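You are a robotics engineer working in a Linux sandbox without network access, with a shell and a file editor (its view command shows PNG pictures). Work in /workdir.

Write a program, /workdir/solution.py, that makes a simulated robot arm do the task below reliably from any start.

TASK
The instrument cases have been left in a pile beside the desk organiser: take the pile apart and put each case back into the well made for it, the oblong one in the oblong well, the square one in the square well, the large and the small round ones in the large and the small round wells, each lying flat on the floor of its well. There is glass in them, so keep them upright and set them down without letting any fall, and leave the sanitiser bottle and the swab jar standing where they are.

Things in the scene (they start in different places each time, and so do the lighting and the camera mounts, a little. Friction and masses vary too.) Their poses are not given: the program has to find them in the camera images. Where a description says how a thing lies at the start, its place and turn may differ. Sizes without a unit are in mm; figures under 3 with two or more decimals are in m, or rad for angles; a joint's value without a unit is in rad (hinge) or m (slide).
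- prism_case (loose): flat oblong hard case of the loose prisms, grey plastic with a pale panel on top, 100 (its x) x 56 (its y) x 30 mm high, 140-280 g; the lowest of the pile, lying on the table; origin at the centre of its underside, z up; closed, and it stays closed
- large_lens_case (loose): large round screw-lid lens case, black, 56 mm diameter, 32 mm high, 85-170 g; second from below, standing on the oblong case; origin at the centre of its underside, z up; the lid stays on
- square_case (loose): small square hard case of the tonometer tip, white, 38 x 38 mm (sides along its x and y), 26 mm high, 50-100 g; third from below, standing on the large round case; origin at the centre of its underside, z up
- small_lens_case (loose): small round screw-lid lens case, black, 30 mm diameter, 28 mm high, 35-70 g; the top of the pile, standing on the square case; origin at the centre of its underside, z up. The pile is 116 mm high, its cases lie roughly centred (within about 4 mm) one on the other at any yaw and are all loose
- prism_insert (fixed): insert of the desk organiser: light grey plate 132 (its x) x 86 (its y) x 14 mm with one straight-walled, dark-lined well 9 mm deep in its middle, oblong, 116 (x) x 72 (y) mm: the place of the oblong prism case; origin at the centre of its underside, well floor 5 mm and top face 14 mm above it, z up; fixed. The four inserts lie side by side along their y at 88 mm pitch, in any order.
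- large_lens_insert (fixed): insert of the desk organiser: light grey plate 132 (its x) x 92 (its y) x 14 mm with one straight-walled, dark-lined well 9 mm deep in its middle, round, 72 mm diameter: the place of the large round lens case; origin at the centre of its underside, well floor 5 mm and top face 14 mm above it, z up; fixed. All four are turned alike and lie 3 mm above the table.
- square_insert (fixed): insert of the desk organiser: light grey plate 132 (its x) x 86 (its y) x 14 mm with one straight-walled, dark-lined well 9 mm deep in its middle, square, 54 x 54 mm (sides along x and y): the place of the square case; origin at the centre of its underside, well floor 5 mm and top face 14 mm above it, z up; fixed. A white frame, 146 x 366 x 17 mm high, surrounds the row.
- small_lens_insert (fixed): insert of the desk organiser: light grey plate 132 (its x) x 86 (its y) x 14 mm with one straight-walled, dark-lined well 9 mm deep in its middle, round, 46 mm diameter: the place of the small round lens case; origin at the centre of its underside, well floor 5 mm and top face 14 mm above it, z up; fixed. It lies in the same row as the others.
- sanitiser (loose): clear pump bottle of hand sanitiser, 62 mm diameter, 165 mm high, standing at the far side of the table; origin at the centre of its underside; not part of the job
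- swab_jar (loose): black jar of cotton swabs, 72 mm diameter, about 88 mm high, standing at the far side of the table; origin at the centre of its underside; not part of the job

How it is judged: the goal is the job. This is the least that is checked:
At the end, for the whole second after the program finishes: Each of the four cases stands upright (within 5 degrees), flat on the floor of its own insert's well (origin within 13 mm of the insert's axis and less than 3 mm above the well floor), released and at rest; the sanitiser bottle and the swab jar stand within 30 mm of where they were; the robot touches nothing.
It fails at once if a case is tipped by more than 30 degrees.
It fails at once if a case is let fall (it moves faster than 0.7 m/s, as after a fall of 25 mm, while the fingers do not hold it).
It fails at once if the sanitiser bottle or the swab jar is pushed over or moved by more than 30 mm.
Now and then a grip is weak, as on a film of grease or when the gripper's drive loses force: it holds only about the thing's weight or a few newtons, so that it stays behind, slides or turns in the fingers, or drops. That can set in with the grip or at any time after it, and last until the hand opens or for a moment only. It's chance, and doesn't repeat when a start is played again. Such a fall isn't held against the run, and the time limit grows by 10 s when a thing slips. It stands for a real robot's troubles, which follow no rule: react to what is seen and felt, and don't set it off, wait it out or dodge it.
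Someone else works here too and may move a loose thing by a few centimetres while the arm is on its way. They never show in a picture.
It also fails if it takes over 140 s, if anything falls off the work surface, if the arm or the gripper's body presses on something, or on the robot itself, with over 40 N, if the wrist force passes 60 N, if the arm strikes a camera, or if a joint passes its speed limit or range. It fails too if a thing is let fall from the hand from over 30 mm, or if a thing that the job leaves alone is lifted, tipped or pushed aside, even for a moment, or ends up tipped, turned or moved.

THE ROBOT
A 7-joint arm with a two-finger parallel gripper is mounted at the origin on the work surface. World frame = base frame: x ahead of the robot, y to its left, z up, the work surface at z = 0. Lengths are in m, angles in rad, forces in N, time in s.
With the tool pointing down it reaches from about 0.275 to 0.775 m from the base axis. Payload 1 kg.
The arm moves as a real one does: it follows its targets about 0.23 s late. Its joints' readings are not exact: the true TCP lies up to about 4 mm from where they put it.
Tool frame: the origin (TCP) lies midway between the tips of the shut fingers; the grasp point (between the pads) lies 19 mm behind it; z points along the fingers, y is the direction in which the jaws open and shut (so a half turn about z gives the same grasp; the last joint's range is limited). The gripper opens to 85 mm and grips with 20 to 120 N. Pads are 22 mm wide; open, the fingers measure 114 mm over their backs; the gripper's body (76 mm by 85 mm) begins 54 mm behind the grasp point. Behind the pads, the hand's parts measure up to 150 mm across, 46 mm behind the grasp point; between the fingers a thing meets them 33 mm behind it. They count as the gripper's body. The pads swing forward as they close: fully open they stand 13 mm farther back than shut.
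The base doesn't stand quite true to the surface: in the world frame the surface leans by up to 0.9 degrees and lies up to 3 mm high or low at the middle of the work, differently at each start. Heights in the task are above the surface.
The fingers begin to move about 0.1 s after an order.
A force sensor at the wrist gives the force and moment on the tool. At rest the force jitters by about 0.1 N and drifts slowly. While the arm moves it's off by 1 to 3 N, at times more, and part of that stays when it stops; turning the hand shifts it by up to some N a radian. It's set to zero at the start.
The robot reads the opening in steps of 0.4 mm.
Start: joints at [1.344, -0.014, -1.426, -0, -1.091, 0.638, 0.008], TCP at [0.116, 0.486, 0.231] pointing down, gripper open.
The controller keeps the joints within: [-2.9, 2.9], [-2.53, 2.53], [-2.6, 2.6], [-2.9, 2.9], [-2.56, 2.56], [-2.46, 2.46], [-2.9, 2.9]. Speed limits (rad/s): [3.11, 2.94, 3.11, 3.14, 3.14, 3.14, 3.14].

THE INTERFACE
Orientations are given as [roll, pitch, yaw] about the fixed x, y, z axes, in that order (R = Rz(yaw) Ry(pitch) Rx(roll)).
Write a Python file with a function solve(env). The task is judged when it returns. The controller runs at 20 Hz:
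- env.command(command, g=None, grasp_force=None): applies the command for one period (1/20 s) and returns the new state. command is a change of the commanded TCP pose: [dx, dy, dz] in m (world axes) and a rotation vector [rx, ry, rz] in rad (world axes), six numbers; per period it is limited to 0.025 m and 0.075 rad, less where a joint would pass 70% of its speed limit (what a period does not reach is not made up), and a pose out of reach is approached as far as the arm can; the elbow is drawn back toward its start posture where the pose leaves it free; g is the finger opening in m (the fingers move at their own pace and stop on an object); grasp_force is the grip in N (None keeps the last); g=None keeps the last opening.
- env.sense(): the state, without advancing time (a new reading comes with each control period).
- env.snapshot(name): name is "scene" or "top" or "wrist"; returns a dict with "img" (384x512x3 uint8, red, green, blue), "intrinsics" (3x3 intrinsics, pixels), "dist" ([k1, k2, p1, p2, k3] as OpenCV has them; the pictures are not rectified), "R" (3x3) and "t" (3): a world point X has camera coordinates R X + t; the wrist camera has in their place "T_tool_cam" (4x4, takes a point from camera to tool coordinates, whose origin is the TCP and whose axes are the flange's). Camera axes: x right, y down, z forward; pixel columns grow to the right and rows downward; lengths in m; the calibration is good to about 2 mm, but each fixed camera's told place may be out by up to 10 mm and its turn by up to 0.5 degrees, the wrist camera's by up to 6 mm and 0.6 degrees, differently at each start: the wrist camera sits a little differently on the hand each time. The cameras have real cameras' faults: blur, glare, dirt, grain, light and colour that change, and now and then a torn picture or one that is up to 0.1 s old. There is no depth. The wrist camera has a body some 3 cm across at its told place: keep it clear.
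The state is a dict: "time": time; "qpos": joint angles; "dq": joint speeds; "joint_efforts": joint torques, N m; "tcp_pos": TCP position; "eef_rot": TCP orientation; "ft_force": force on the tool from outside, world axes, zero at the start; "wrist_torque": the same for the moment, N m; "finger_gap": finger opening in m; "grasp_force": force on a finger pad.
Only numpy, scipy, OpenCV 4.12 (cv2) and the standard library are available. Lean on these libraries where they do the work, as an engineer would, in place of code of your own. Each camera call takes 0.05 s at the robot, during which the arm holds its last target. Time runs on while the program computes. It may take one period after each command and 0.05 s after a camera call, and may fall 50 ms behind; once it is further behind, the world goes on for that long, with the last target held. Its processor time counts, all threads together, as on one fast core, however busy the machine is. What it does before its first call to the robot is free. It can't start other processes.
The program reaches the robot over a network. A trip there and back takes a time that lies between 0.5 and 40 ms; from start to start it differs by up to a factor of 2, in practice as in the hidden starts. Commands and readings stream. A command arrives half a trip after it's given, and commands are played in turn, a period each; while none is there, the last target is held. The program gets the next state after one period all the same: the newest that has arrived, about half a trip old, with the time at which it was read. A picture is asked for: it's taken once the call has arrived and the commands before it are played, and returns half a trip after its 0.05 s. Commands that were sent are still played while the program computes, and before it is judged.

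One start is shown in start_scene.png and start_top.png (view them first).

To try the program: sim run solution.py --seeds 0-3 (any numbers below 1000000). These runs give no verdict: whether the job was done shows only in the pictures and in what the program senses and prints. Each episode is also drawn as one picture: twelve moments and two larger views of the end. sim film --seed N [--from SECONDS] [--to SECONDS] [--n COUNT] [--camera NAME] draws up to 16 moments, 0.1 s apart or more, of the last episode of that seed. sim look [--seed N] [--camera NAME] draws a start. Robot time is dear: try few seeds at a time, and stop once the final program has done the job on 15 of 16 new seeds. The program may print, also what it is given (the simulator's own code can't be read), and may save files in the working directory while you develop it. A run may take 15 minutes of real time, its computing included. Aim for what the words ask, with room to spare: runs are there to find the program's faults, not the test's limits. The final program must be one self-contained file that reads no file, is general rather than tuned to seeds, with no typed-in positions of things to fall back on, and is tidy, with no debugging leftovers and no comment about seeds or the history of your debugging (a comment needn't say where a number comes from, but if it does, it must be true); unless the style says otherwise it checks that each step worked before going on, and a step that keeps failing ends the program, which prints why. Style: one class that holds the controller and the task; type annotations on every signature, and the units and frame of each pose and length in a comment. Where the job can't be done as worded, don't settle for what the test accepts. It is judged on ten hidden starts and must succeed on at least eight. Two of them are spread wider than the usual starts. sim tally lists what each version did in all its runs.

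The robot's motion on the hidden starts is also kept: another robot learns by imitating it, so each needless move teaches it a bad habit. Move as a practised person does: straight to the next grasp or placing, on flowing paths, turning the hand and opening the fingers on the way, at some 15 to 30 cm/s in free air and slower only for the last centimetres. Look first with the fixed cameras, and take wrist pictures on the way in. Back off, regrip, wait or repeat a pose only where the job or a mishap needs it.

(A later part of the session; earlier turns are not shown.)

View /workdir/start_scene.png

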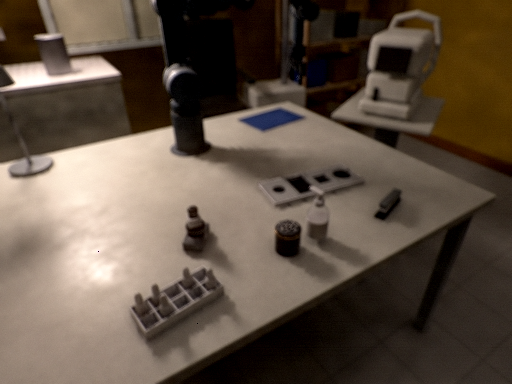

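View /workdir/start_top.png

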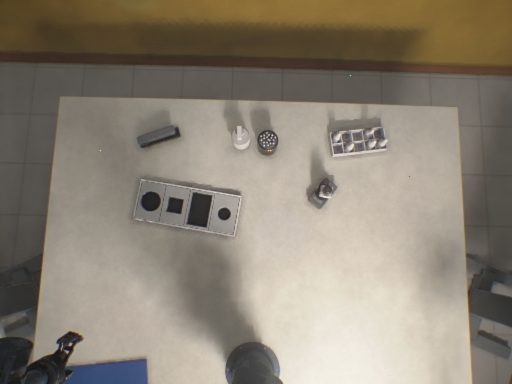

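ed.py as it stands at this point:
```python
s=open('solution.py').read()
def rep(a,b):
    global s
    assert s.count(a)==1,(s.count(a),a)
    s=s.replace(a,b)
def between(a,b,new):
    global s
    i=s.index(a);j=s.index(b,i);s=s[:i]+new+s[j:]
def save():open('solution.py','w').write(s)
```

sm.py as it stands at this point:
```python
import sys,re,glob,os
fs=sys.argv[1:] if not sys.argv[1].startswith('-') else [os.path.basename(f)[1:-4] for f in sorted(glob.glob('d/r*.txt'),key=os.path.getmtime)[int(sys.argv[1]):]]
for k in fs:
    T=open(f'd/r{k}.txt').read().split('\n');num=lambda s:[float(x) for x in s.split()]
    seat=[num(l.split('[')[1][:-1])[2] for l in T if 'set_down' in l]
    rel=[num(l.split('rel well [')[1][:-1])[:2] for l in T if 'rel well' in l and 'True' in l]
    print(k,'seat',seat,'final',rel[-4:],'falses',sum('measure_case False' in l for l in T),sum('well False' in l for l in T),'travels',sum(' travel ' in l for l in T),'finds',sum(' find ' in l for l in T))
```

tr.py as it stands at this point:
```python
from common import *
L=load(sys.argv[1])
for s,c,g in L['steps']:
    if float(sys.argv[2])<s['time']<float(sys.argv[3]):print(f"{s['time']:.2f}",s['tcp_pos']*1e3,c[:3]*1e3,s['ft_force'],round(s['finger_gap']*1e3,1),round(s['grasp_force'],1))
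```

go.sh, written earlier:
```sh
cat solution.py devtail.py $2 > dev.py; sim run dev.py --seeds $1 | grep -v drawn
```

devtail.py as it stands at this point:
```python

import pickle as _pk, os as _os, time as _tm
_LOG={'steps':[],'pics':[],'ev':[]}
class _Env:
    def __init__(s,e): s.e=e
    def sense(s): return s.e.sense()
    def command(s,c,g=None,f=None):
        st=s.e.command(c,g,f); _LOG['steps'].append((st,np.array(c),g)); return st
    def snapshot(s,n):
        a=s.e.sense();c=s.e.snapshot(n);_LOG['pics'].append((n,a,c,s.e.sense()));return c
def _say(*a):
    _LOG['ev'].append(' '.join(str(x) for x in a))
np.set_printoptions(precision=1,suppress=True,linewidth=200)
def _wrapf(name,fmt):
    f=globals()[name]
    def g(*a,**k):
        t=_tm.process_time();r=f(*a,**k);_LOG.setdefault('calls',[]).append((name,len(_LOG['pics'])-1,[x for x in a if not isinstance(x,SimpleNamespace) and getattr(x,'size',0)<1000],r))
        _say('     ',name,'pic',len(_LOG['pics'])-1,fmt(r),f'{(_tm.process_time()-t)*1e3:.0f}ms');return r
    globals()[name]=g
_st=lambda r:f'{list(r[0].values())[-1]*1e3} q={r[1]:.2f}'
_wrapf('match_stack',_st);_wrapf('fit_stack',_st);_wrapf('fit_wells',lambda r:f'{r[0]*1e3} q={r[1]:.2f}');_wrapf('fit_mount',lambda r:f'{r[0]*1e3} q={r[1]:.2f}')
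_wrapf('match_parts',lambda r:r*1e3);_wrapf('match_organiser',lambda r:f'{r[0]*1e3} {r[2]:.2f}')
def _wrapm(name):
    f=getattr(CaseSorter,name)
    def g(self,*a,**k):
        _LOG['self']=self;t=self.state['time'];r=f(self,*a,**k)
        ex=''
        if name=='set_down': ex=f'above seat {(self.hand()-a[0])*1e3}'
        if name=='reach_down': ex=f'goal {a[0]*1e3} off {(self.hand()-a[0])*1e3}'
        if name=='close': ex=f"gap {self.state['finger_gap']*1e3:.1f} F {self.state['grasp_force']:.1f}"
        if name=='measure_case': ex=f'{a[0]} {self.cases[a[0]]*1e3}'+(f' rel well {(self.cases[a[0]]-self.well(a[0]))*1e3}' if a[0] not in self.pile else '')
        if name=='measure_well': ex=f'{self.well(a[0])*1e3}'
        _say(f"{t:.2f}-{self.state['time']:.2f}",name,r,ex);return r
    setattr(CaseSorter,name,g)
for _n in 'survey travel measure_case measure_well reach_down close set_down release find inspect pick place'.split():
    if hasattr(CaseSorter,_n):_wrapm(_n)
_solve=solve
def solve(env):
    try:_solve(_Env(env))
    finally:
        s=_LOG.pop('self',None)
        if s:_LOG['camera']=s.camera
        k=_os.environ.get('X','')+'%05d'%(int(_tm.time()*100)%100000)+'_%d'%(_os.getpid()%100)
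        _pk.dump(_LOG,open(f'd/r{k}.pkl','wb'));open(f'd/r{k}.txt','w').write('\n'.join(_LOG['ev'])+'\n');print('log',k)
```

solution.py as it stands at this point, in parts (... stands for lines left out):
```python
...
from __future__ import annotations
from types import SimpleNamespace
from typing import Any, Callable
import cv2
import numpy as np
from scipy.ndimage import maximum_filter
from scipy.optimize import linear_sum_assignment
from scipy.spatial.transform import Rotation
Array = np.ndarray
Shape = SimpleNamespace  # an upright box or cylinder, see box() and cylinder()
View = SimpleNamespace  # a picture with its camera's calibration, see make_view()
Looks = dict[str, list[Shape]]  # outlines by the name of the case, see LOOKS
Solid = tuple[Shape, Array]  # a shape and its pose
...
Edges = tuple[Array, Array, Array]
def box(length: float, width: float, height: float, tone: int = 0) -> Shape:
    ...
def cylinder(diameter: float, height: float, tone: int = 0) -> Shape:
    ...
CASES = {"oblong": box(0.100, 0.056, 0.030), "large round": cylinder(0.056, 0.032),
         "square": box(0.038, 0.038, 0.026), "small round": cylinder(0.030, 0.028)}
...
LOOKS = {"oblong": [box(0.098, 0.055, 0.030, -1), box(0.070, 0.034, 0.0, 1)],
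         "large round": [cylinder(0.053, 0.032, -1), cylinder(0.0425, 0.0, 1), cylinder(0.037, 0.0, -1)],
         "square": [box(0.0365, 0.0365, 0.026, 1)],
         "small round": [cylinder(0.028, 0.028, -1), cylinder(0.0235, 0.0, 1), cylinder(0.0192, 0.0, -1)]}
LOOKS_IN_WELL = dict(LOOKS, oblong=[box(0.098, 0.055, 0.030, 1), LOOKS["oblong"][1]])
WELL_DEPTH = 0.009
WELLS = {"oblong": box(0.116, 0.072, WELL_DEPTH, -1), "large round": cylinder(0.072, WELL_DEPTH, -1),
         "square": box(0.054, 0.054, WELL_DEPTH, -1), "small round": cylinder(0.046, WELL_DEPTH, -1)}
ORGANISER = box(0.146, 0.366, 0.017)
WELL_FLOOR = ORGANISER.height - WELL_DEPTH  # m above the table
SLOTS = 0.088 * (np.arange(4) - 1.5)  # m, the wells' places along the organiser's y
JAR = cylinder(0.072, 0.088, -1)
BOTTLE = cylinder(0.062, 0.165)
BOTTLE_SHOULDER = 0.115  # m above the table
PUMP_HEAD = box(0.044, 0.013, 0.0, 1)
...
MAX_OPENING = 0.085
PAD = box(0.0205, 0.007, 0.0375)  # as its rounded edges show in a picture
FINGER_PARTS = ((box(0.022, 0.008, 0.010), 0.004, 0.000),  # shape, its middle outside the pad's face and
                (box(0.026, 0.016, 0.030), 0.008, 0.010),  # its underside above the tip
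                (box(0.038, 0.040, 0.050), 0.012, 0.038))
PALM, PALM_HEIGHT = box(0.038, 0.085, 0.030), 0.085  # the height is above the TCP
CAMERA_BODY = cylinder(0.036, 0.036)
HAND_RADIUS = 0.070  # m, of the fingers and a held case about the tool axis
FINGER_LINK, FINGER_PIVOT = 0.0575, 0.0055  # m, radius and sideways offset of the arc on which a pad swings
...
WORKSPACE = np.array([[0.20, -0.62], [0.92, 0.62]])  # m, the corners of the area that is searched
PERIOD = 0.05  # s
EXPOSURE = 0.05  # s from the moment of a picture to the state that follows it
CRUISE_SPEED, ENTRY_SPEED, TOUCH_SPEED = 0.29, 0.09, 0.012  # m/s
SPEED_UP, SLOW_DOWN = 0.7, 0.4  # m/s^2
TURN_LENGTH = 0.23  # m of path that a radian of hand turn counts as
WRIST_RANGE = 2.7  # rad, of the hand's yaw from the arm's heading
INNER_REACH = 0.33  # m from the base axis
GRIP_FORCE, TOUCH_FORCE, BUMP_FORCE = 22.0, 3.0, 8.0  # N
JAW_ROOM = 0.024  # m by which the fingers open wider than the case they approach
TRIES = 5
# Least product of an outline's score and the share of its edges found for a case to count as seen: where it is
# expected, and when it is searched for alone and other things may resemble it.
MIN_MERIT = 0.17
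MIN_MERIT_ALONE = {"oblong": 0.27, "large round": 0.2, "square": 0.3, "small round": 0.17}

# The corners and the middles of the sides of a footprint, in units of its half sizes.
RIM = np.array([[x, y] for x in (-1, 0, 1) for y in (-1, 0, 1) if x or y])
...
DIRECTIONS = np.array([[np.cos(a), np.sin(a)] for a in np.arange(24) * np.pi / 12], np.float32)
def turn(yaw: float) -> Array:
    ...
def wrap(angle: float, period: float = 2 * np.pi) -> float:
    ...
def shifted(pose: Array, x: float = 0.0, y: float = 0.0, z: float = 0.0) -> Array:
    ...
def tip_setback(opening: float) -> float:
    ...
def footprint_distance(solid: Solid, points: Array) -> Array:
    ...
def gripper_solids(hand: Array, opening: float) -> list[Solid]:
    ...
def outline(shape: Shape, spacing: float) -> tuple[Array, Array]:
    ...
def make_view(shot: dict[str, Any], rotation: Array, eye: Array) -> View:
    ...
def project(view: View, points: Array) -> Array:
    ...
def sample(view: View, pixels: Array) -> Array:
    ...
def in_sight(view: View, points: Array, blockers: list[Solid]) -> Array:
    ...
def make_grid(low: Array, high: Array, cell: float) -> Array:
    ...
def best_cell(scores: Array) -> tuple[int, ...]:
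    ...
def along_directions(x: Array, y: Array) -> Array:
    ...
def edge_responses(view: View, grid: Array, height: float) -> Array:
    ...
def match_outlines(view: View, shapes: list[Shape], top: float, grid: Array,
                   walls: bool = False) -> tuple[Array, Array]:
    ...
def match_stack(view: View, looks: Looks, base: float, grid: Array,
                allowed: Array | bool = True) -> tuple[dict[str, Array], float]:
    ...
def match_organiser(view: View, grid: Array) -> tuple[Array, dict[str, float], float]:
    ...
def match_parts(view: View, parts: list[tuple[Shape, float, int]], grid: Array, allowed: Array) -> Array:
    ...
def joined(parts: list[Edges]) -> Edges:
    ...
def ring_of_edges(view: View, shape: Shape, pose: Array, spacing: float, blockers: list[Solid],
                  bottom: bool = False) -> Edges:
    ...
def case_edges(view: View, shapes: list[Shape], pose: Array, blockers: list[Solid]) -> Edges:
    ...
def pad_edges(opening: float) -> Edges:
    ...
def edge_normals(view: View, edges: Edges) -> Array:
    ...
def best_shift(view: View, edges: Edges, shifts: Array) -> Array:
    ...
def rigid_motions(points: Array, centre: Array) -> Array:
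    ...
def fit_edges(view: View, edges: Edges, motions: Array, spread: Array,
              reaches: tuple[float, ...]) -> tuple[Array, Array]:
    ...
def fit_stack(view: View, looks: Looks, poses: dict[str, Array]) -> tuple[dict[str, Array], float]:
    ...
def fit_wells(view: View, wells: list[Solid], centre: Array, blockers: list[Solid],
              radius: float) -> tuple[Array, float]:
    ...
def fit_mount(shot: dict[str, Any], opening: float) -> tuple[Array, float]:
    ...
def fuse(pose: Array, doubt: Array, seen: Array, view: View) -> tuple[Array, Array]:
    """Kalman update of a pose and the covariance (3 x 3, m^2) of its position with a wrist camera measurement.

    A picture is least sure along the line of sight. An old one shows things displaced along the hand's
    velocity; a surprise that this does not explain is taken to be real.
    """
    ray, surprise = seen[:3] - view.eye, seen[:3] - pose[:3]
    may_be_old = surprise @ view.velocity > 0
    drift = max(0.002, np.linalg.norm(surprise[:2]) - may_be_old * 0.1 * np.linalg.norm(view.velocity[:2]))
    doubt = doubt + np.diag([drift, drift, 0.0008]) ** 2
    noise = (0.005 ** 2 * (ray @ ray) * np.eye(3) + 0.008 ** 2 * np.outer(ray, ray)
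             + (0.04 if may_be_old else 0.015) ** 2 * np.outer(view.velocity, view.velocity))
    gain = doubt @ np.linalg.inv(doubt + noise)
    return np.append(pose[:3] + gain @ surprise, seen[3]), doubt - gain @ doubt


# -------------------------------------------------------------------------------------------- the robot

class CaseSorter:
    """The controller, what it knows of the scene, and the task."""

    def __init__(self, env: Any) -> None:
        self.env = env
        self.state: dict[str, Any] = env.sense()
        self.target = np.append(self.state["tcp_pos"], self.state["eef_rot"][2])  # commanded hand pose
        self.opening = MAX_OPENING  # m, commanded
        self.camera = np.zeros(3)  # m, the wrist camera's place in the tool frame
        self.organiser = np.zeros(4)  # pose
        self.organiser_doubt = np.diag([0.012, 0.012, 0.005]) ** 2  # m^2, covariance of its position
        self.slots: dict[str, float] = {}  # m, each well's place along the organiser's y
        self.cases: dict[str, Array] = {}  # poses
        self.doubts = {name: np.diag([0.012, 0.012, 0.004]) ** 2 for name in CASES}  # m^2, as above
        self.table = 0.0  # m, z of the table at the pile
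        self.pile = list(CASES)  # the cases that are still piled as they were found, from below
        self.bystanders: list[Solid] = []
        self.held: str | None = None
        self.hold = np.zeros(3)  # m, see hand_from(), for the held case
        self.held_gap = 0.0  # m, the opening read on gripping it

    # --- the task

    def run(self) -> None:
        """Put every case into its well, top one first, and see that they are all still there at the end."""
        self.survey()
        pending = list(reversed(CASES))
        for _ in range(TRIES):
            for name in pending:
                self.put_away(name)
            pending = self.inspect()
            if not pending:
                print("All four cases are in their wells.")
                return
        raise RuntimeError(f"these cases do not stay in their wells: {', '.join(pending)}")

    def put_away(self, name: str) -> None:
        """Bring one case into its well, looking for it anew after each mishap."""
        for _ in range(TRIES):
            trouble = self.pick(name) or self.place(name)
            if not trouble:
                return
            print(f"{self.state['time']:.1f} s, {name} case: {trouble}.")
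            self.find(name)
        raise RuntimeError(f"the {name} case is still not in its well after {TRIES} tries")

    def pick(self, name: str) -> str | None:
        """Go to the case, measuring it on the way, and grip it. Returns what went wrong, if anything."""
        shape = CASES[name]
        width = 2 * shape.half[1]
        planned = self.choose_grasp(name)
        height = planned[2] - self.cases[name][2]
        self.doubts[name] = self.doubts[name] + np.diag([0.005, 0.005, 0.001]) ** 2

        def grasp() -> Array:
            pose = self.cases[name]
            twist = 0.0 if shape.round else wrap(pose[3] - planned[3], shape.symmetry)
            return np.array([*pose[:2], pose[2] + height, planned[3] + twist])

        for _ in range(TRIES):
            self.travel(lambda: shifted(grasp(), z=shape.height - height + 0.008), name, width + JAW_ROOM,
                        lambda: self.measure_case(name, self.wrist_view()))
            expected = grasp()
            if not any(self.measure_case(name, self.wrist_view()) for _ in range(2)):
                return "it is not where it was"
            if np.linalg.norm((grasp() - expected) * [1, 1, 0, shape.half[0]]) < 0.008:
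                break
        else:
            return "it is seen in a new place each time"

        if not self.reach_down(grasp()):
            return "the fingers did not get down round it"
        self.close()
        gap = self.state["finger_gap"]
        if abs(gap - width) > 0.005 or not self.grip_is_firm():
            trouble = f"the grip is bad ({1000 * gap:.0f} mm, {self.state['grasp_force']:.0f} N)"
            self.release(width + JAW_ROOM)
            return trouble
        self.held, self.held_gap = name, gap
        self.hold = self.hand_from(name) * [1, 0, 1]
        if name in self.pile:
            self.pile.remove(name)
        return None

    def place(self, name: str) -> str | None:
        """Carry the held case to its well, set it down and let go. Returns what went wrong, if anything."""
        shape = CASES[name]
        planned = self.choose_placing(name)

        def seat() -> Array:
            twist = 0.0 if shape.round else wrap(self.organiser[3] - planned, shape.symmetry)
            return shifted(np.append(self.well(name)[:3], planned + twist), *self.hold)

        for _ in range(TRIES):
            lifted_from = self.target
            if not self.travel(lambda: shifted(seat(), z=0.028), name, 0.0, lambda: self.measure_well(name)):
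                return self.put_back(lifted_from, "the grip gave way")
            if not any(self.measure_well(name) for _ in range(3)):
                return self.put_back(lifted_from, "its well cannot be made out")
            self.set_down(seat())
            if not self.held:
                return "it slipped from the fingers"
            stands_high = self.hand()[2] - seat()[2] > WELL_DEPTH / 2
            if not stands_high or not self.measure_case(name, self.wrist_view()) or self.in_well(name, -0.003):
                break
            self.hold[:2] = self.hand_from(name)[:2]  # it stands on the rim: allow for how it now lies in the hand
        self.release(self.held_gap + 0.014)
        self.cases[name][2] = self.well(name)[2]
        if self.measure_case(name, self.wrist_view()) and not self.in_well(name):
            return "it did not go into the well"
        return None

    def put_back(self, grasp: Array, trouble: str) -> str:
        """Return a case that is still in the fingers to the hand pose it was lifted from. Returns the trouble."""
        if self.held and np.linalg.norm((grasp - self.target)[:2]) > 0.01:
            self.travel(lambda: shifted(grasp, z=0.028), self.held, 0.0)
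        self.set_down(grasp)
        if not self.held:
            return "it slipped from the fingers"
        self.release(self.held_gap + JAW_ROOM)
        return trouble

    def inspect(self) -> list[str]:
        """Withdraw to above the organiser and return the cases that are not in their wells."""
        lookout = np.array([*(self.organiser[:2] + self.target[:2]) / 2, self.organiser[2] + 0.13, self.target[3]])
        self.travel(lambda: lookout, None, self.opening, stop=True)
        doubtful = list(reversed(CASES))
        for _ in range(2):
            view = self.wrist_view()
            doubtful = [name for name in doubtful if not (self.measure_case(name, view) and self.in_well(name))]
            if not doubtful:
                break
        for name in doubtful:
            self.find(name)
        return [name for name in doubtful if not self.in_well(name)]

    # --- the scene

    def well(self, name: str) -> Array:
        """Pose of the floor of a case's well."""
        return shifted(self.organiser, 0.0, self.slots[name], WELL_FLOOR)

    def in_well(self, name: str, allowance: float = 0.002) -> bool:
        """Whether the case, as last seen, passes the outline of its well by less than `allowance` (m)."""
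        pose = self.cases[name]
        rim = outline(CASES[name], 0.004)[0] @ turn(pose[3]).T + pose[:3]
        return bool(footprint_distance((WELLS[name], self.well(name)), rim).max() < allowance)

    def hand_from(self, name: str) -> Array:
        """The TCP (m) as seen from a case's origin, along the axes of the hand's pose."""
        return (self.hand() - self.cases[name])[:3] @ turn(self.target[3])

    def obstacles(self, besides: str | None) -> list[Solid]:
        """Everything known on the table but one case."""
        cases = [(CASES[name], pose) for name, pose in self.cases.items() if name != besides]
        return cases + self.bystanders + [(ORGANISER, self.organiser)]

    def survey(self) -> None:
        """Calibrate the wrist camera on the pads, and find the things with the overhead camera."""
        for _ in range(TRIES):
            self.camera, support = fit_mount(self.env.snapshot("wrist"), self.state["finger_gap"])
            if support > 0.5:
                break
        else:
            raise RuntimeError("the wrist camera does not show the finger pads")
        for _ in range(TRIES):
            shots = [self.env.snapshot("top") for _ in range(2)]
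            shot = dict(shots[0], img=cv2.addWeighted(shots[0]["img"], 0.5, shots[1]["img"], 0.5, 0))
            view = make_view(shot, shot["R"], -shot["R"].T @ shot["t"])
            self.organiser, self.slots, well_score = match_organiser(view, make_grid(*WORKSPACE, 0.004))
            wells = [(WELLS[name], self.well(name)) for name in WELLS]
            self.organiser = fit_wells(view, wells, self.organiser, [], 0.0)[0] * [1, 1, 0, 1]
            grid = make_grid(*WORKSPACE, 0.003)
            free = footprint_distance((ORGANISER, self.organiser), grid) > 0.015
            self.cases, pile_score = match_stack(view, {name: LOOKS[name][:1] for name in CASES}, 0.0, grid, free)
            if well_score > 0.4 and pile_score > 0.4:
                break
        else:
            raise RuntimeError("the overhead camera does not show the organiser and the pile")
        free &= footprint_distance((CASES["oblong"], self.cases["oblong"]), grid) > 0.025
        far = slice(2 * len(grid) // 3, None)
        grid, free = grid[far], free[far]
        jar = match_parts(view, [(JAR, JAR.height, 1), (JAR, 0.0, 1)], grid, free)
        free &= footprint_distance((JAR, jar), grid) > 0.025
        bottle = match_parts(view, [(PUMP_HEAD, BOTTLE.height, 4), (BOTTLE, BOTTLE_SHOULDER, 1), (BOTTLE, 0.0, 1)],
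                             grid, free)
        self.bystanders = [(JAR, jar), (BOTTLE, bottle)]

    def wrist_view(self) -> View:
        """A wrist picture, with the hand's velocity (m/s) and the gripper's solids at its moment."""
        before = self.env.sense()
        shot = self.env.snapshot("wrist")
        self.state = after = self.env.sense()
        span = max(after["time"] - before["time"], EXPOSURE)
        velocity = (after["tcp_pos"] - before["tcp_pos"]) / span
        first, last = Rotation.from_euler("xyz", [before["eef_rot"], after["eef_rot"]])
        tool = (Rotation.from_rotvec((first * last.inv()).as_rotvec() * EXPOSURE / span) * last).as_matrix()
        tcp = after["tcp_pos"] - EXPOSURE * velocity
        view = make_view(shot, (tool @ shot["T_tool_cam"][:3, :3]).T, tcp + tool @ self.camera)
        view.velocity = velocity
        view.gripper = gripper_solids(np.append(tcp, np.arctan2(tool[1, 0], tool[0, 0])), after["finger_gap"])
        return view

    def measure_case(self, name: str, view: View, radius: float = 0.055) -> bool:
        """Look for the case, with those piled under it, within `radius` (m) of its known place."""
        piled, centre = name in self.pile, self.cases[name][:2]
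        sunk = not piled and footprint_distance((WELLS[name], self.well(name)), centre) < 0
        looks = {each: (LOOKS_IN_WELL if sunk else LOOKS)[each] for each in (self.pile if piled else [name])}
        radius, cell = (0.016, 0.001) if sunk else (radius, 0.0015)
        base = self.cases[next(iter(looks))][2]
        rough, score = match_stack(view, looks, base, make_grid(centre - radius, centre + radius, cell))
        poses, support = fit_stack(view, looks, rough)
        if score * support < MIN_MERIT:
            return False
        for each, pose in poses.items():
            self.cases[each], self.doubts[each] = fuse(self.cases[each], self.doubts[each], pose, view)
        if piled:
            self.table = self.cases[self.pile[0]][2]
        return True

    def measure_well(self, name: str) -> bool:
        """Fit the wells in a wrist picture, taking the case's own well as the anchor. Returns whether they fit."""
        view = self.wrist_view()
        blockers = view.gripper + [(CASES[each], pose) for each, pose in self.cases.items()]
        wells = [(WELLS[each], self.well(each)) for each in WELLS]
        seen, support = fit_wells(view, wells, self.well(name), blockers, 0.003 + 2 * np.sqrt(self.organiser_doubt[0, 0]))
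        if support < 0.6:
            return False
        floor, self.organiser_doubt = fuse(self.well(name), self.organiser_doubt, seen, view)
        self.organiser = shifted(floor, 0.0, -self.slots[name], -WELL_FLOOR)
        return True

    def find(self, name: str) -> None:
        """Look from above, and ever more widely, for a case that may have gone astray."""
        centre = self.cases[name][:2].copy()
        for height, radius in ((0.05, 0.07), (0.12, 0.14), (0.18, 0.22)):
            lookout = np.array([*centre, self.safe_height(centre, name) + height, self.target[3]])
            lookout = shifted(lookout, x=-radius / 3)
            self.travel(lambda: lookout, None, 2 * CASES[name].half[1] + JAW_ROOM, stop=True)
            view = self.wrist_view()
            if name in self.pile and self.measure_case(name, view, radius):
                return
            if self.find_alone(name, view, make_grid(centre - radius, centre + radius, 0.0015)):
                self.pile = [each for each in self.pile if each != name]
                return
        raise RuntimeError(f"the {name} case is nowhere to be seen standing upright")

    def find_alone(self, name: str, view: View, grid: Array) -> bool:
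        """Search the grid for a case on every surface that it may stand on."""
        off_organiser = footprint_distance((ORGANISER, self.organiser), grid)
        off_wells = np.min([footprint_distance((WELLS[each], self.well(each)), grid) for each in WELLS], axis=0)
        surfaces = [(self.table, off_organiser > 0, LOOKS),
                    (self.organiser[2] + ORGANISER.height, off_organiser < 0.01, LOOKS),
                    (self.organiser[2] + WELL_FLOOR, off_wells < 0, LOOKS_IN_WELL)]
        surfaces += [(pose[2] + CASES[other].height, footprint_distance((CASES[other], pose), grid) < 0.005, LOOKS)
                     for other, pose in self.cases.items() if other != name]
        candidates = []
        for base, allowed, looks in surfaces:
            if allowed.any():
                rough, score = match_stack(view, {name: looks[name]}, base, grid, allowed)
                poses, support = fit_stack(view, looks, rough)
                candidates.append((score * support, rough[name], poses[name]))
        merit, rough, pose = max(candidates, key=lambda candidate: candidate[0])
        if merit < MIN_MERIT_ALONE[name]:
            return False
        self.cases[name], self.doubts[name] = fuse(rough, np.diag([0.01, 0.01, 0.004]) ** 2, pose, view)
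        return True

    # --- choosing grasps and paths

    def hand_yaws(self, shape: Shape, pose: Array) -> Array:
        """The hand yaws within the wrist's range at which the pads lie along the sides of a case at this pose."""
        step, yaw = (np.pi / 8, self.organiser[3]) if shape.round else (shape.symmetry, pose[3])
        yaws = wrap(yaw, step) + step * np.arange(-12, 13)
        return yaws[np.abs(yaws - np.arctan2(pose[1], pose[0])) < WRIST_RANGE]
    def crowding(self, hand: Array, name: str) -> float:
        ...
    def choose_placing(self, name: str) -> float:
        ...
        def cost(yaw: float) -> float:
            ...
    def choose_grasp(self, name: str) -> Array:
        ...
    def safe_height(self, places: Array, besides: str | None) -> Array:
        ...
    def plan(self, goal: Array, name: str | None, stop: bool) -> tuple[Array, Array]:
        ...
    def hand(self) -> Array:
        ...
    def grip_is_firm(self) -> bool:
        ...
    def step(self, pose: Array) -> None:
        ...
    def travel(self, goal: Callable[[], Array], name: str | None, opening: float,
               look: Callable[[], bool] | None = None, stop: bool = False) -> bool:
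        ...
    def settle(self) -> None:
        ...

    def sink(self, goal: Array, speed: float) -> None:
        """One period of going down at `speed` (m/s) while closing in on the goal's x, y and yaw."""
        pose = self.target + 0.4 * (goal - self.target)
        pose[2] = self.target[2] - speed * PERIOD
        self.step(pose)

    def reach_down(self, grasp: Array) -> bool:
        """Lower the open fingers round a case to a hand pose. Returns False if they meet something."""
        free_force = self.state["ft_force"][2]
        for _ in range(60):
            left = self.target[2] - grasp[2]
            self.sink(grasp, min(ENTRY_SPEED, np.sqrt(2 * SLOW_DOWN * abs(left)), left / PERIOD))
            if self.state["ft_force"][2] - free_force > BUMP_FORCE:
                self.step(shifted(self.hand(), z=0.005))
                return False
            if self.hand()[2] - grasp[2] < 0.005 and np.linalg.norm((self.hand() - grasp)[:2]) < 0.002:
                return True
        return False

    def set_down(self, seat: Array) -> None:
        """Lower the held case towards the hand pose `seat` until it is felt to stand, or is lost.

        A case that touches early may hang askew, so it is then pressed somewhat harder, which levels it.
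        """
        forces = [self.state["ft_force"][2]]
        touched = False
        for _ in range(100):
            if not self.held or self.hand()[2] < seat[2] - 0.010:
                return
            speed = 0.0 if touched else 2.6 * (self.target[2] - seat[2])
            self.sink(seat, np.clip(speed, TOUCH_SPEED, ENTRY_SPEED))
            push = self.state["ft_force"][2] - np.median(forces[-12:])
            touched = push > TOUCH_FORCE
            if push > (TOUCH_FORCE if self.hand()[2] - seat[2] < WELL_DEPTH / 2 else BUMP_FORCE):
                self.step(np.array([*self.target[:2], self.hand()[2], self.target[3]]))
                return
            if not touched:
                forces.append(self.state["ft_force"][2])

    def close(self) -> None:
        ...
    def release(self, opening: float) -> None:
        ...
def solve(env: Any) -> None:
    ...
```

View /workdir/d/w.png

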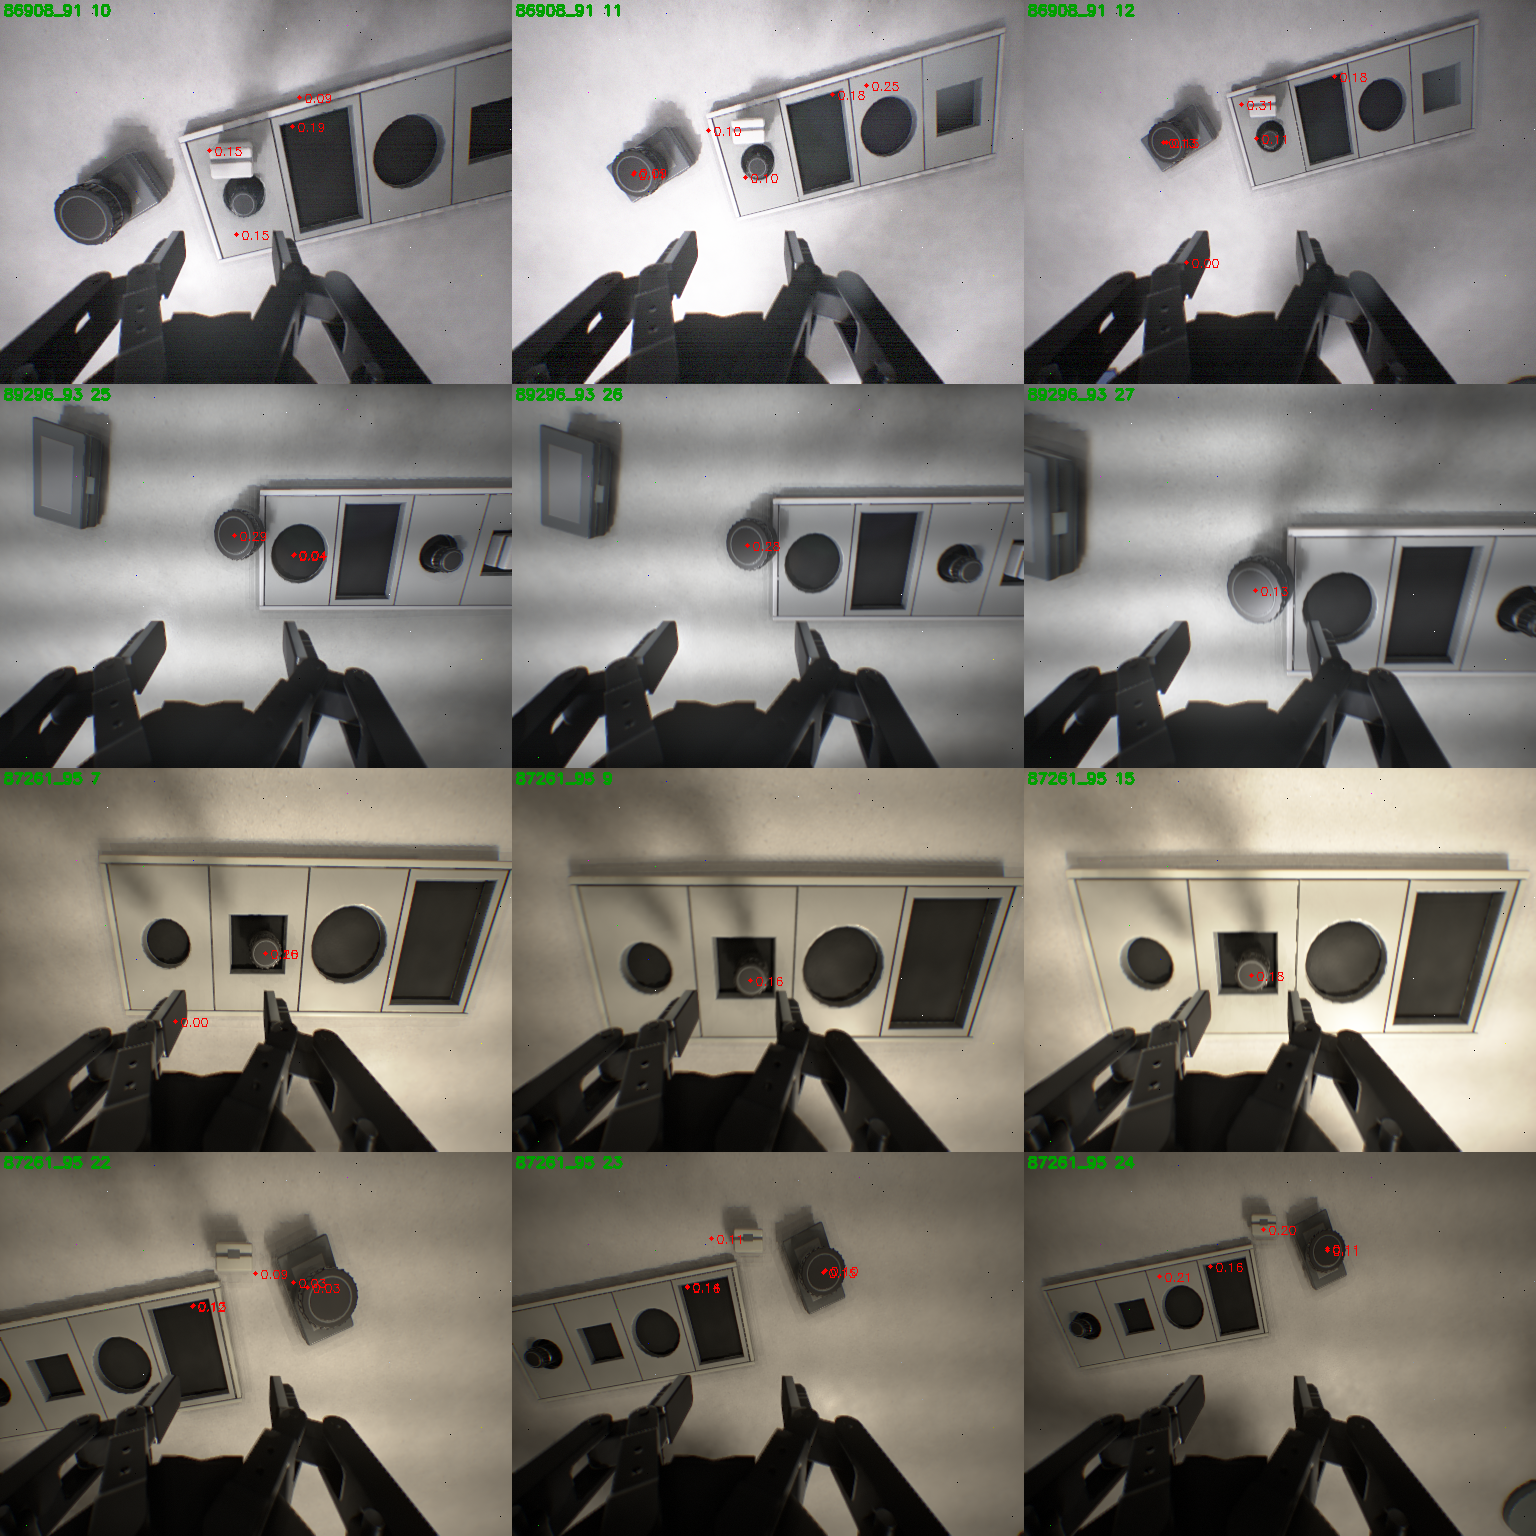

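```bash
cd /workdir; python3 - <<'E'
from ed import *
between("# Least product","\n\n",'''# Least merit (an outline's score times the share of its edges found) for a case to count as seen: on the pile,
# and on its own, where other things may resemble it.
MIN_MERIT_PILED = 0.17
MIN_MERIT = {"oblong": 0.2, "large round": 0.13, "square": 0.25, "small round": 0.13}''')
rep("score * support < MIN_MERIT:","score * support < (MIN_MERIT_PILED if piled else MIN_MERIT[name]):")
rep("        radius, cell = (0.016, 0.001) if sunk else (radius, 0.0015)\n","        radius, cell = (radius, 0.0015) if piled else (0.016 if sunk else 0.03, 0.001)\n")
rep('''        """Look for the case, with those piled under it, within `radius` (m) of its known place."""''','''        """Look for the case near its known place; if it is on the pile, for the pile within `radius` (m)."""''')
between("    def find(","    # --- choosing",'''    def find(self, name: str) -> None:
        """Look from above, and ever more widely, for a case that may have gone astray."""
        centre = self.cases[name][:2].copy()
        best = (0.0, self.cases[name])
        for height, radius in ((0.05, 0.07), (0.12, 0.14), (0.18, 0.22)):
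            lookout = np.array([*centre, self.safe_height(centre, name) + height, self.target[3]])
            lookout = shifted(lookout, x=-radius / 3)
            self.travel(lambda: lookout, None, 2 * CASES[name].half[1] + JAW_ROOM, stop=True)
            view = self.wrist_view()
            if name in self.pile and self.measure_case(name, view, radius):
                return
            sightings = self.search(name, view, make_grid(centre - radius, centre + radius, 0.0015))
            best = max([best, *sightings], key=lambda sighting: sighting[0])
            if best[0] > 1.3 * MIN_MERIT[name]:
                break
        if best[0] < MIN_MERIT[name]:
            raise RuntimeError(f"the {name} case is nowhere to be seen standing upright")
        self.cases[name], self.doubts[name] = best[1], np.eye(3) * 0.003 ** 2
        self.pile = [each for each in self.pile if each != name]

    def search(self, name: str, view: View, grid: Array) -> list[tuple[float, Array]]:
        """Merit and pose of the case's best likeness within the grid, for each surface that it may stand on."""
        off_organiser = footprint_distance((ORGANISER, self.organiser), grid)
        off_wells = np.min([footprint_distance((WELLS[each], self.well(each)), grid) for each in WELLS], axis=0)
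        surfaces = [(self.table, off_organiser > 0, LOOKS),
                    (self.organiser[2] + ORGANISER.height, off_organiser < 0.01, LOOKS),
                    (self.organiser[2] + WELL_FLOOR, off_wells < 0, LOOKS_IN_WELL)]
        surfaces += [(pose[2] + CASES[other].height, footprint_distance((CASES[other], pose), grid) < 0.005, LOOKS)
                     for other, pose in self.cases.items() if other != name]
        sightings = []
        for base, allowed, looks in surfaces:
            if allowed.any():
                rough, score = match_stack(view, {name: looks[name]}, base, grid, allowed)
                poses, support = fit_stack(view, looks, rough)
                sightings.append((score * support, poses[name]))
        return sightings

''')
rep('''            if not any(self.measure_case(name, self.wrist_view()) for _ in range(2)):
                return "it is not where it was"
''','''            seen = any(self.measure_case(name, self.wrist_view()) for _ in range(2))
            if not seen and name in self.pile:  # a case that is off the pile has only just been found
                return "it is not where it was"
''')
rep('''        if not self.reach_down(grasp()):
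            return "the fingers did not get down round it"
''','''        trouble = self.reach_down(name, grasp)
        if trouble:
            return trouble
''')
between("    def reach_down","    def set_down",'''    def reach_down(self, name: str, grasp: Callable[[], Array]) -> str | None:
        """Lower the open fingers round a case to a hand pose, with a last look while the arm catches up.

        Returns what went wrong, if anything.
        """
        goal, free_force, looked = grasp(), self.state["ft_force"][2], False
        for _ in range(60):
            left = self.target[2] - goal[2]
            self.sink(goal, min(ENTRY_SPEED, np.sqrt(2 * SLOW_DOWN * abs(left)), left / PERIOD))
            if self.state["ft_force"][2] - free_force > BUMP_FORCE:
                self.step(shifted(self.hand(), z=0.005))
                return "the fingers met something on the way down"
            if not looked and self.target[2] - goal[2] < 1e-6:
                looked = True
                self.measure_case(name, self.wrist_view())
                miss = np.linalg.norm((grasp() - goal)[:2])
                if miss > 0.010:
                    return "it is not between the fingers"
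                if miss > 0.003:
                    goal[:2] = grasp()[:2]
            if looked and self.hand()[2] - goal[2] < 0.005 and np.linalg.norm((self.hand() - goal)[:2]) < 0.002:
                return None
        return "the arm cannot get to it"

''')
rep("        self.cases[name][2] = self.well(name)[2]\n","        self.cases[name][2], self.doubts[name] = self.well(name)[2], np.eye(3) * 0.004 ** 2\n")
rep("not self.in_well(name):\n            return \"it did not go into the well\"","not self.is_seated(name):\n            return \"it does not stand on the floor of its well\"")
rep("and self.in_well(name))]","and self.is_seated(name))]")
rep("if not self.in_well(name)]","if not self.is_seated(name)]")
rep("self.in_well(name, -0.003)","self.well_margin(name) > 0.003")
between("    def in_well","    def hand_from",'''    def well_margin(self, name: str) -> float:
        """The least room (m) between the case, as last seen, and the wall of its well; negative if it overlaps."""
        pose = self.cases[name]
        rim = outline(CASES[name], 0.004)[0] @ turn(pose[3]).T + pose[:3]
        return -float(footprint_distance((WELLS[name], self.well(name)), rim).max())

    def is_seated(self, name: str) -> bool:
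        """Whether the case, as last seen, stands within its well and down on the floor."""
        return bool(self.well_margin(name) > -0.001 and self.cases[name][2] - self.well(name)[2] < 0.006)

''')
rep('''            if not stands_high or not self.measure_case(name, self.wrist_view()) or self.well_margin(name) > 0.003:
                break
''','''            on_rim = stands_high and self.measure_case(name, self.wrist_view()) and self.well_margin(name) < 0.003
            if not on_rim:
                break
''')
rep("  # it stands on the rim: allow for how it now lies in the hand","  # allow for how it now lies in the hand")
save()
s=open('devtail.py').read().replace("ex=f'goal {a[0]*1e3} off {(self.hand()-a[0])*1e3}'","ex=f'goal {a[1]()*1e3} off {(self.hand()-a[1]())*1e3}'").replace("_LOG.setdefault('calls',[]).append((name,len(_LOG['pics'])-1,[x for x in a if not isinstance(x,SimpleNamespace) and getattr(x,'size',0)<1000],r))","_LOG.setdefault('calls',[]).append(_cp.deepcopy((name,len(_LOG['pics'])-1,[x for x in a if not isinstance(x,SimpleNamespace) and getattr(x,'size',0)<1000],r)))").replace("import pickle as _pk,","import copy as _cp, pickle as _pk,")
open('devtail.py','w').write(s)
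E
cat > x3.py <<'E'

# experiment: belief jumps after the last look on the way in; round/oblong cases dropped in mid-carry
_rng=np.random.default_rng(_os.getpid()+int(_tm.time()))
_rd=CaseSorter.reach_down;_step=CaseSorter.step;_seen=set();_drop=list(_rng.permutation(['small round','large round','oblong'])[:2]);_st8={};_mv=_rng.choice(['large round','oblong'])
def _r(self,name,g):
    if name==_mv and name not in _seen:
        _seen.add(name);a=_rng.uniform(0,6.3);d=.025*np.array([np.cos(a),np.sin(a),0,0]);print('shift',name,d*1e3)
        for n in self.pile:self.cases[n]=self.cases[n]+d
        for _ in range(8):self.sink(g(),0)
    return _rd(self,name,g)
def _s(self,pose):
    if self.held in _drop:
        if self.held not in _st8:_st8[self.held]=[self.state['time']+_rng.uniform(.4,1.7),0]
        e=_st8[self.held]
        if self.state['time']>e[0]:
            e[1]+=1;self.opening=self.held_gap+.002 if e[1]<5 else 0.
            if e[1]==5:print('dropped',self.held,round(self.state['time'],1),self.hand()*1e3);_drop.remove(self.held)
    _step(self,pose)
CaseSorter.reach_down=_r;CaseSorter.step=_s
E
sh go.sh 18-21 x3.py; python3 sm.py -4
```

```text
seed 18: ran (10.68 s, 0.43 s of it while the program computed)
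  peaks (forces smoothed over 0.04 s; joint_speed as a share of its limit): {'wrist_N': 10.5, 'joint_speed': 0.17}
  printed:
    dropped small round 5.6 [ 618.3  -63.3  107.7 -168.9]
    5.8 s, small round case: it slipped from the fingers.
    Stopped: the small round case is nowhere to be seen standing upright.
    log 03564_96
seed 19: ran (41.49 s, 0.49 s of it while the program computed)
  peaks (forces smoothed over 0.04 s; joint_speed as a share of its limit): {'wrist_N': 50.24, 'joint_speed': 0.2}
  printed:
    shift large round [  6.6 -24.1   0.    0. ]
    17.3 s, large round case: it is not between the fingers.
    dropped large round 20.7 [ 501.2   95.6   99.2 -190.5]
    20.9 s, large round case: it slipped from the fingers.
    dropped oblong 32.2 [496.8 102.6  80.2 626.5]
    32.4 s, oblong case: it slipped from the fingers.
    All four cases are in their wells.
    log 07088_97
seed 20: ran (52.22 s, 0.96 s of it while the program computed)
  peaks (forces smoothed over 0.04 s; joint_speed as a share of its limit): {'wrist_N': 30.09, 'joint_speed': 0.19}
  printed:
    dropped small round 5.5 [510.5 -33.6 122.4   7.7]
    5.7 s, small round case: it slipped from the fingers.
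    shift large round [23.5  8.6  0.   0. ]
    25.0 s, large round case: the grip is bad (42 mm, 15 N).
    34.8 s, oblong case: it slipped from the fingers.
    dropped oblong 37.3 [ 444.4  150.1    8.3 1209.5]
    38.9 s, oblong case: the grip gave way.
    All four cases are in their wells.
    log 09372_99
seed 21: ran (24.42 s, 0.86 s of it while the program computed)
  peaks (forces smoothed over 0.04 s; joint_speed as a share of its limit): {'wrist_N': 24.95, 'joint_speed': 0.24}
  printed:
    dropped large round 19.3 [ 473.    81.9   94.6 -180.1]
    19.5 s, large round case: it slipped from the fingers.
    Stopped: the large round case is nowhere to be seen standing upright.
    log 05181_98
4 run
03564_96 seat [-17.6] final [] falses 0 0 travels 5 finds 0
05181_98 seat [-0.3, 4.6, 36.5] final [[-0.2, 0.5], [-0.0, 0.5], [-0.7, 0.8]] falses 1 1 travels 9 finds 0
07088_97 seat [0.9, 2.0, 59.5, -0.7, 75.1, 1.2] final [[0.0, -0.1], [0.6, 0.3], [1.3, 0.1], [0.8, -0.0]] falses 1 1 travels 17 finds 3
09372_99 seat [9.0, 1.2, 2.3, 1.2, 17.1, 2.2, 1.1] final [[-1.4, -0.3], [-0.9, 1.0], [-1.7, 2.4], [-2.0, 1.0]] falses 9 0 travels 25 finds 5
```

```bash
cd /workdir; for k in 03564_96 05181_98; do grep fit_stack d/r$k.txt | tail -9 | cut -c1-80;done; grep -vE "match_|fit_|travel" d/r09372_99.txt | cut -c1-150; grep -A12 -B6 "not between" d/r07088_97.txt | cut -c1-120 | head -24; python3 tr.py 07088_97 16.7 17.8
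```

```text
      fit_stack pic 7 [ 657.8 -118.8   16.2    0. ] q=0.22 4ms
      fit_stack pic 7 [ 657.  -119.6    7.8    0. ] q=0.22 0ms
      fit_stack pic 8 [731.7 -16.2  -0.    0. ] q=0.27 8ms
      fit_stack pic 8 [ 654.9 -118.4   16.2    0. ] q=0.25 4ms
      fit_stack pic 8 [ 654.9 -119.     8.     0. ] q=0.23 4ms
      fit_stack pic 9 [597.7 100.5   0.8   0. ] q=0.16 4ms
      fit_stack pic 9 [ 636.1 -101.9   16.9    0. ] q=0.23 4ms
      fit_stack pic 9 [ 653.  -119.9    7.9    0. ] q=0.34 5ms
      fit_stack pic 9 [522.6 127.5  30.4   0. ] q=0.22 4ms
      fit_stack pic 23 [453.7 112.2  18.    0. ] q=0.18 4ms
      fit_stack pic 23 [456.  109.4   8.1   0. ] q=0.20 4ms
      fit_stack pic 23 [431.9 -31.5  36.2   0. ] q=0.33 8ms
      fit_stack pic 23 [473.6 182.4  37.9   0. ] q=0.26 4ms
      fit_stack pic 24 [244.5  44.2   2.3   0. ] q=0.00 4ms
      fit_stack pic 24 [455.7 109.4  17.4   0. ] q=0.15 4ms
      fit_stack pic 24 [427.  -46.8   8.6   0. ] q=0.36 8ms
      fit_stack pic 24 [426.  -35.2  34.6   0. ] q=0.29 7ms
      fit_stack pic 24 [468.5 186.2  39.8   0. ] q=0.25 3ms
0.00-0.00 survey None 
2.62-2.62 measure_case True small round [457.6 142.4  87.2   0. ]
3.35-3.35 measure_case True small round [458.5 140.7  86.7   0. ]
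3.73-3.73 measure_case False small round [458.5 140.7  86.7   0. ]
3.35-3.88 reach_down None goal [458.5 140.7 100.1  10.1] off [-0.8  0.6  4.  -0.3]
3.88-4.28 close None gap 28.9 F 22.0
0.00-4.28 pick None 
5.23-5.31 measure_well True [ 536.8 -121.9    6.3   -2.6]
5.71-5.71 set_down None above seat [  65.7 -216.6    9.    -1.7]
4.28-5.71 place it slipped from the fingers 
5.71-9.40 find None 
10.09-10.09 measure_case True small round [521.6  -2.1  -0.5   0. ] rel well [-15.2 119.9  -6.8   2.6]
10.77-10.77 measure_case False small round [521.6  -2.1  -0.5   0. ] rel well [-15.2 119.9  -6.8   2.6]
10.84-10.84 measure_case False small round [521.6  -2.1  -0.5   0. ] rel well [-15.2 119.9  -6.8   2.6]
11.22-11.22 measure_case False small round [521.6  -2.1  -0.5   0. ] rel well [-15.2 119.9  -6.8   2.6]
10.84-11.38 reach_down None goal [521.6  -2.1  12.9  -2.6] off [-0.7  0.2  3.5 -0.2]
11.38-11.78 close None gap 27.4 F 25.0
9.40-11.78 pick None 
12.18-12.25 measure_well True [ 537.  -120.4    7.3    4.1]
12.85-12.93 measure_well True [ 536.8 -119.6    7.3    3.2]
12.93-14.22 set_down None above seat [ 0.3  0.3  1.2 -0. ]
14.22-14.43 release None 
14.51-14.51 measure_case False small round [ 537.  -119.3    7.3   -2.6] rel well [ 0.3  0.3  0.  -5.8]
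11.78-14.51 place None 
15.59-15.59 measure_case True square [456.1 143.7  58.9 346.3]
16.27-16.27 measure_case True square [457.3 140.4  59.  355.3]
16.64-16.64 measure_case True square [457.4 141.   59.3 368.9]
16.27-16.79 reach_down None goal [457.4 141.   71.  368.9] off [ -0.8   0.    3.5 -15.7]
16.79-17.14 close None gap 37.5 F 23.4
14.51-17.14 pick None 
18.69-18.77 measure_well True [ 536.9 -295.8    7.6    0.9]
19.37-19.45 measure_well True [ 537.5 -295.4    7.7    4.4]
19.45-20.65 set_down None above seat [ 0.1  0.3  2.3 -0.1]
20.65-20.85 release None 
20.93-20.93 measure_case True square [ 536.6 -294.2    6.5   -0.1] rel well [-0.8  1.1 -1.2 -4.5]
17.14-20.93 place None 
22.50-22.50 measure_case True large round [459.1 145.4  26.4   0. ]
23.18-23.18 measure_case True large round [459.6 144.3  26.5   0. ]
24.06-24.06 measure_case False large round [483.1 152.9  26.5   0. ]
23.57-24.16 reach_down None goal [483.1 152.9  38.2   4.4] off [-0.3  0.2  4.5 -0.1]
24.16-24.61 close None gap 42.4 F 15.2
24.61-24.96 release None 
20.93-24.96 pick the grip is bad (42 mm, 15 N) 
25.93-25.93 measure_case True large round [456.8 153.1  26.9   0. ]
24.96-25.93 find None 
26.26-26.26 measure_case True large round [456.8 153.   27.    0. ]
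26.73-26.73 measure_case True large round [456.8 152.9  27.    0. ]
26.26-26.83 reach_down None goal [456.8 152.9  38.6   4.4] off [-0.7  0.1  4.1 -0. ]
26.83-27.23 close None gap 55.1 F 22.1
25.93-27.23 pick None 
28.53-28.62 measure_well True [ 536.7 -207.6    7.7    2.7]
29.17-29.24 measure_well True [ 536.8 -207.     7.8    4.6]
29.24-30.54 set_down None above seat [ 0.2  0.2  1.2 -0. ]
30.54-30.74 release None 
30.82-30.82 measure_case False large round [ 536.9 -206.8    7.8    4.4] rel well [ 0.2  0.2  0.  -0.2]
27.23-30.82 place None 
32.44-32.44 measure_case True oblong [ 462.5  143.5   -2.8 1196.4]
33.12-33.12 measure_case True oblong [ 461.   144.9   -2.8 1206.5]
33.56-33.56 measure_case True oblong [ 461.1  145.9   -3.4 1205.8]
33.12-33.71 reach_down None goal [ 461.1  145.9    7.2 1205.8] off [-0.5 -1.3  4.3 -0.8]
33.71-34.11 close None gap 55.5 F 24.9
30.82-34.11 pick None 
34.71-34.76 set_down None above seat [ 1.3  0.6 17.1 -0.2]
34.11-34.76 place it slipped from the fingers 
34.76-35.68 find None 
36.11-36.11 measure_case True oblong [ 443.8  149.8   -3.7 1209.7] rel well [ -93.7  532.8  -11.4 1205.1]
36.59-36.59 measure_case True oblong [ 443.7  149.4   -4.  1208. ] rel well [ -93.8  532.4  -11.8 1203.5]
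36.11-36.69 reach_down None goal [ 443.7  149.4    6.7 1208. ] off [-0.5  0.   4.   1.1]
36.69-37.09 close None gap 55.5 F 25.2
35.68-37.09 pick None 
37.69-38.64 set_down None above seat [0.5 0.4 2.2 0. ]
38.64-38.89 release None 
37.09-38.89 place the grip gave way 
38.89-39.92 find None 
40.35-40.35 measure_case True oblong [ 444.6  151.    -3.4 1204.9] rel well [ -93.   534.1  -11.2 1200.3]
40.77-40.77 measure_case True oblong [ 445.2  151.6   -4.4 1207.6] rel well [ -92.3  534.6  -12.1 1203. ]
40.35-40.92 reach_down None goal [ 445.2  151.6    6.3 1207.6] off [-0.3 -0.5  5.9 -3.1]
40.92-41.33 close None gap 55.5 F 25.1
39.92-41.33 pick None 
43.42-43.51 measure_well True [ 536.8 -383.3    7.9   -5.7]
44.11-44.19 measure_well True [ 538.1 -383.6    8.2    4.6]
44.19-45.49 set_down None above seat [-0.1  0.2  1.1 -0.1]
45.49-45.69 release None 
45.77-45.77 measure_case True oblong [ 536.6 -383.9    9.8    7. ] rel well [-1.4 -0.3  1.6  2.4]
41.33-45.77 place None 
47.04-47.04 measure_case False small round [ 537.  -119.3    7.3   -2.6] rel well [ 0.2  0.2 -0.9 -7.2]
47.04-47.04 measure_case True square [ 536.8 -294.5    7.1  -11.3] rel well [ -0.9   1.   -1.1 -15.9]
47.04-47.04 measure_case True large round [ 535.5 -205.2    7.     0. ] rel well [-1.7  2.4 -1.3 -4.6]
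47.04-47.04 measure_case True oblong [ 536.1 -382.5   10.3   10.5] rel well [-2.  1.  2.  6.]
47.12-47.12 measure_case False small round [ 537.  -119.3    7.3   -2.6] rel well [ 0.2  0.2 -0.9 -7.2]
47.12-50.70 find None 
45.77-50.70 inspect [] 
      match_stack pic 16 [533.8 214.6  29.4   0. ] q=0.56 15ms
      fit_stack pic 16 [533.6 214.1  30.4   0. ] q=0.90 8ms
16.38-16.38 measure_case True large round [533.7 214.5  29.5   0. ]
      match_stack pic 17 [534.8 214.9  29.6   0. ] q=0.41 19ms
      fit_stack pic 17 [534.4 215.2  30.5   0. ] q=0.66 4ms
17.26-17.26 measure_case True large round [534.2 215.3  29.9   0. ]
16.77-17.26 reach_down it is not between the fingers goal [ 534.2  215.3   41.6 -191.2] off [  6.7 -23.7   8.7   1.7]
14.78-17.26 pick it is not between the fingers 
17.26-18.26 travel True 
      match_stack pic 18 [533.2 214.3  29.9   0. ] q=0.52 32ms
      fit_stack pic 18 [533.8 214.7  30.2   0. ] q=0.96 8ms
18.33-18.33 measure_case True large round [533.9 214.8  30.    0. ]
17.26-18.33 find None 
18.33-18.68 travel True 
      match_stack pic 19 [534.4 215.3  30.    0. ] q=0.50 29ms
      fit_stack pic 19 [533.8 214.8  30.1   0. ] q=0.94 8ms
18.76-18.76 measure_case True large round [533.8 214.8  30.1   0. ]
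      match_stack pic 20 [534.3 215.3  30.    0. ] q=0.45 24ms
      fit_stack pic 20 [533.4 214.8  29.5   0. ] q=0.74 8ms
19.24-19.24 measure_case True large round [533.5 214.8  30.    0. ]
16.73 [538.4 202.1  73.3] [ 0.1 -0.5  0. ] [ 0.7 -1.4 -0.2] 79.9 0.0
16.77 [538.8 198.9  72.3] [ 0.1 -0.3  0. ] [ 0.6 -1.6  0. ] 79.9 0.0
16.82 [539.3 196.5  71.6] [ 0.  -0.2 -4.5] [ 0.1 -1.5 -0.2] 79.9 0.0
16.88 [539.7 194.7  71.1] [ 0.  -0.1 -4.5] [ 0.2 -1.4 -0.3] 79.9 0.0
16.93 [540.2 193.7  70.6] [ 0.  -0.1 -4.5] [ 0.6 -1.3  0.3] 79.9 0.0
16.98 [540.9 193.   69.4] [ 0.  -0.  -4.5] [ 0.3 -1.2  0.5] 79.9 0.0
17.02 [541.2 192.6  67.1] [ 0.  -0.  -4.5] [ 0.6 -1.3  0.1] 79.9 0.0
17.07 [541.1 192.2  63.8] [ 0.  -0.  -3.4] [ 0.4 -1.2  0.1] 79.9 0.0
17.12 [540.9 191.8  59.8] [ 0.  -0.  -2.1] [ 0.2 -1.4  0.1] 79.9 0.0
17.18 [540.5 191.5  55.5] [ 0.  -0.  -0.1] [ 0.7 -1.  -0.3] 79.9 0.0
17.31 [542.1 192.3  50.1] [0.  0.  1.7] [-9.8  5.5 51.1] 79.9 25.6
17.36 [542.7 192.6  50.1] [0.  0.  3.5] [-10.6   6.   48.6] 79.9 24.2
17.41 [543.  192.7  50.1] [0.  0.  5.2] [-10.9   6.4  47.3] 79.9 23.5
17.46 [543.1 192.8  50.1] [0. 0. 7.] [-10.6   6.3  47.2] 79.9 23.3
17.51 [543.1 192.8  50.1] [0.  0.  8.7] [-10.6   6.3  47.2] 79.9 23.3
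17.56 [543.2 192.8  50.2] [ 0.   0.  10.5] [-9.8  6.  42.3] 79.9 21.0
17.61 [542.  192.2  50.7] [-5.   5.1  5.1] [-3.2  0.7 12.8] 79.9 6.8
17.66 [539.4 191.2  51.9] [-5.6  5.7  2.5] [ 0.6 -1.2 -1.6] 79.9 0.0
17.71 [537.1 190.4  54.8] [-5.   5.   1.9] [ 0.7 -1.7 -1.5] 79.9 0.0
17.76 [535.1 190.7  60.1] [-4.3  4.3  1.5] [ 0.4 -2.1 -1.1] 79.9 0.0
```

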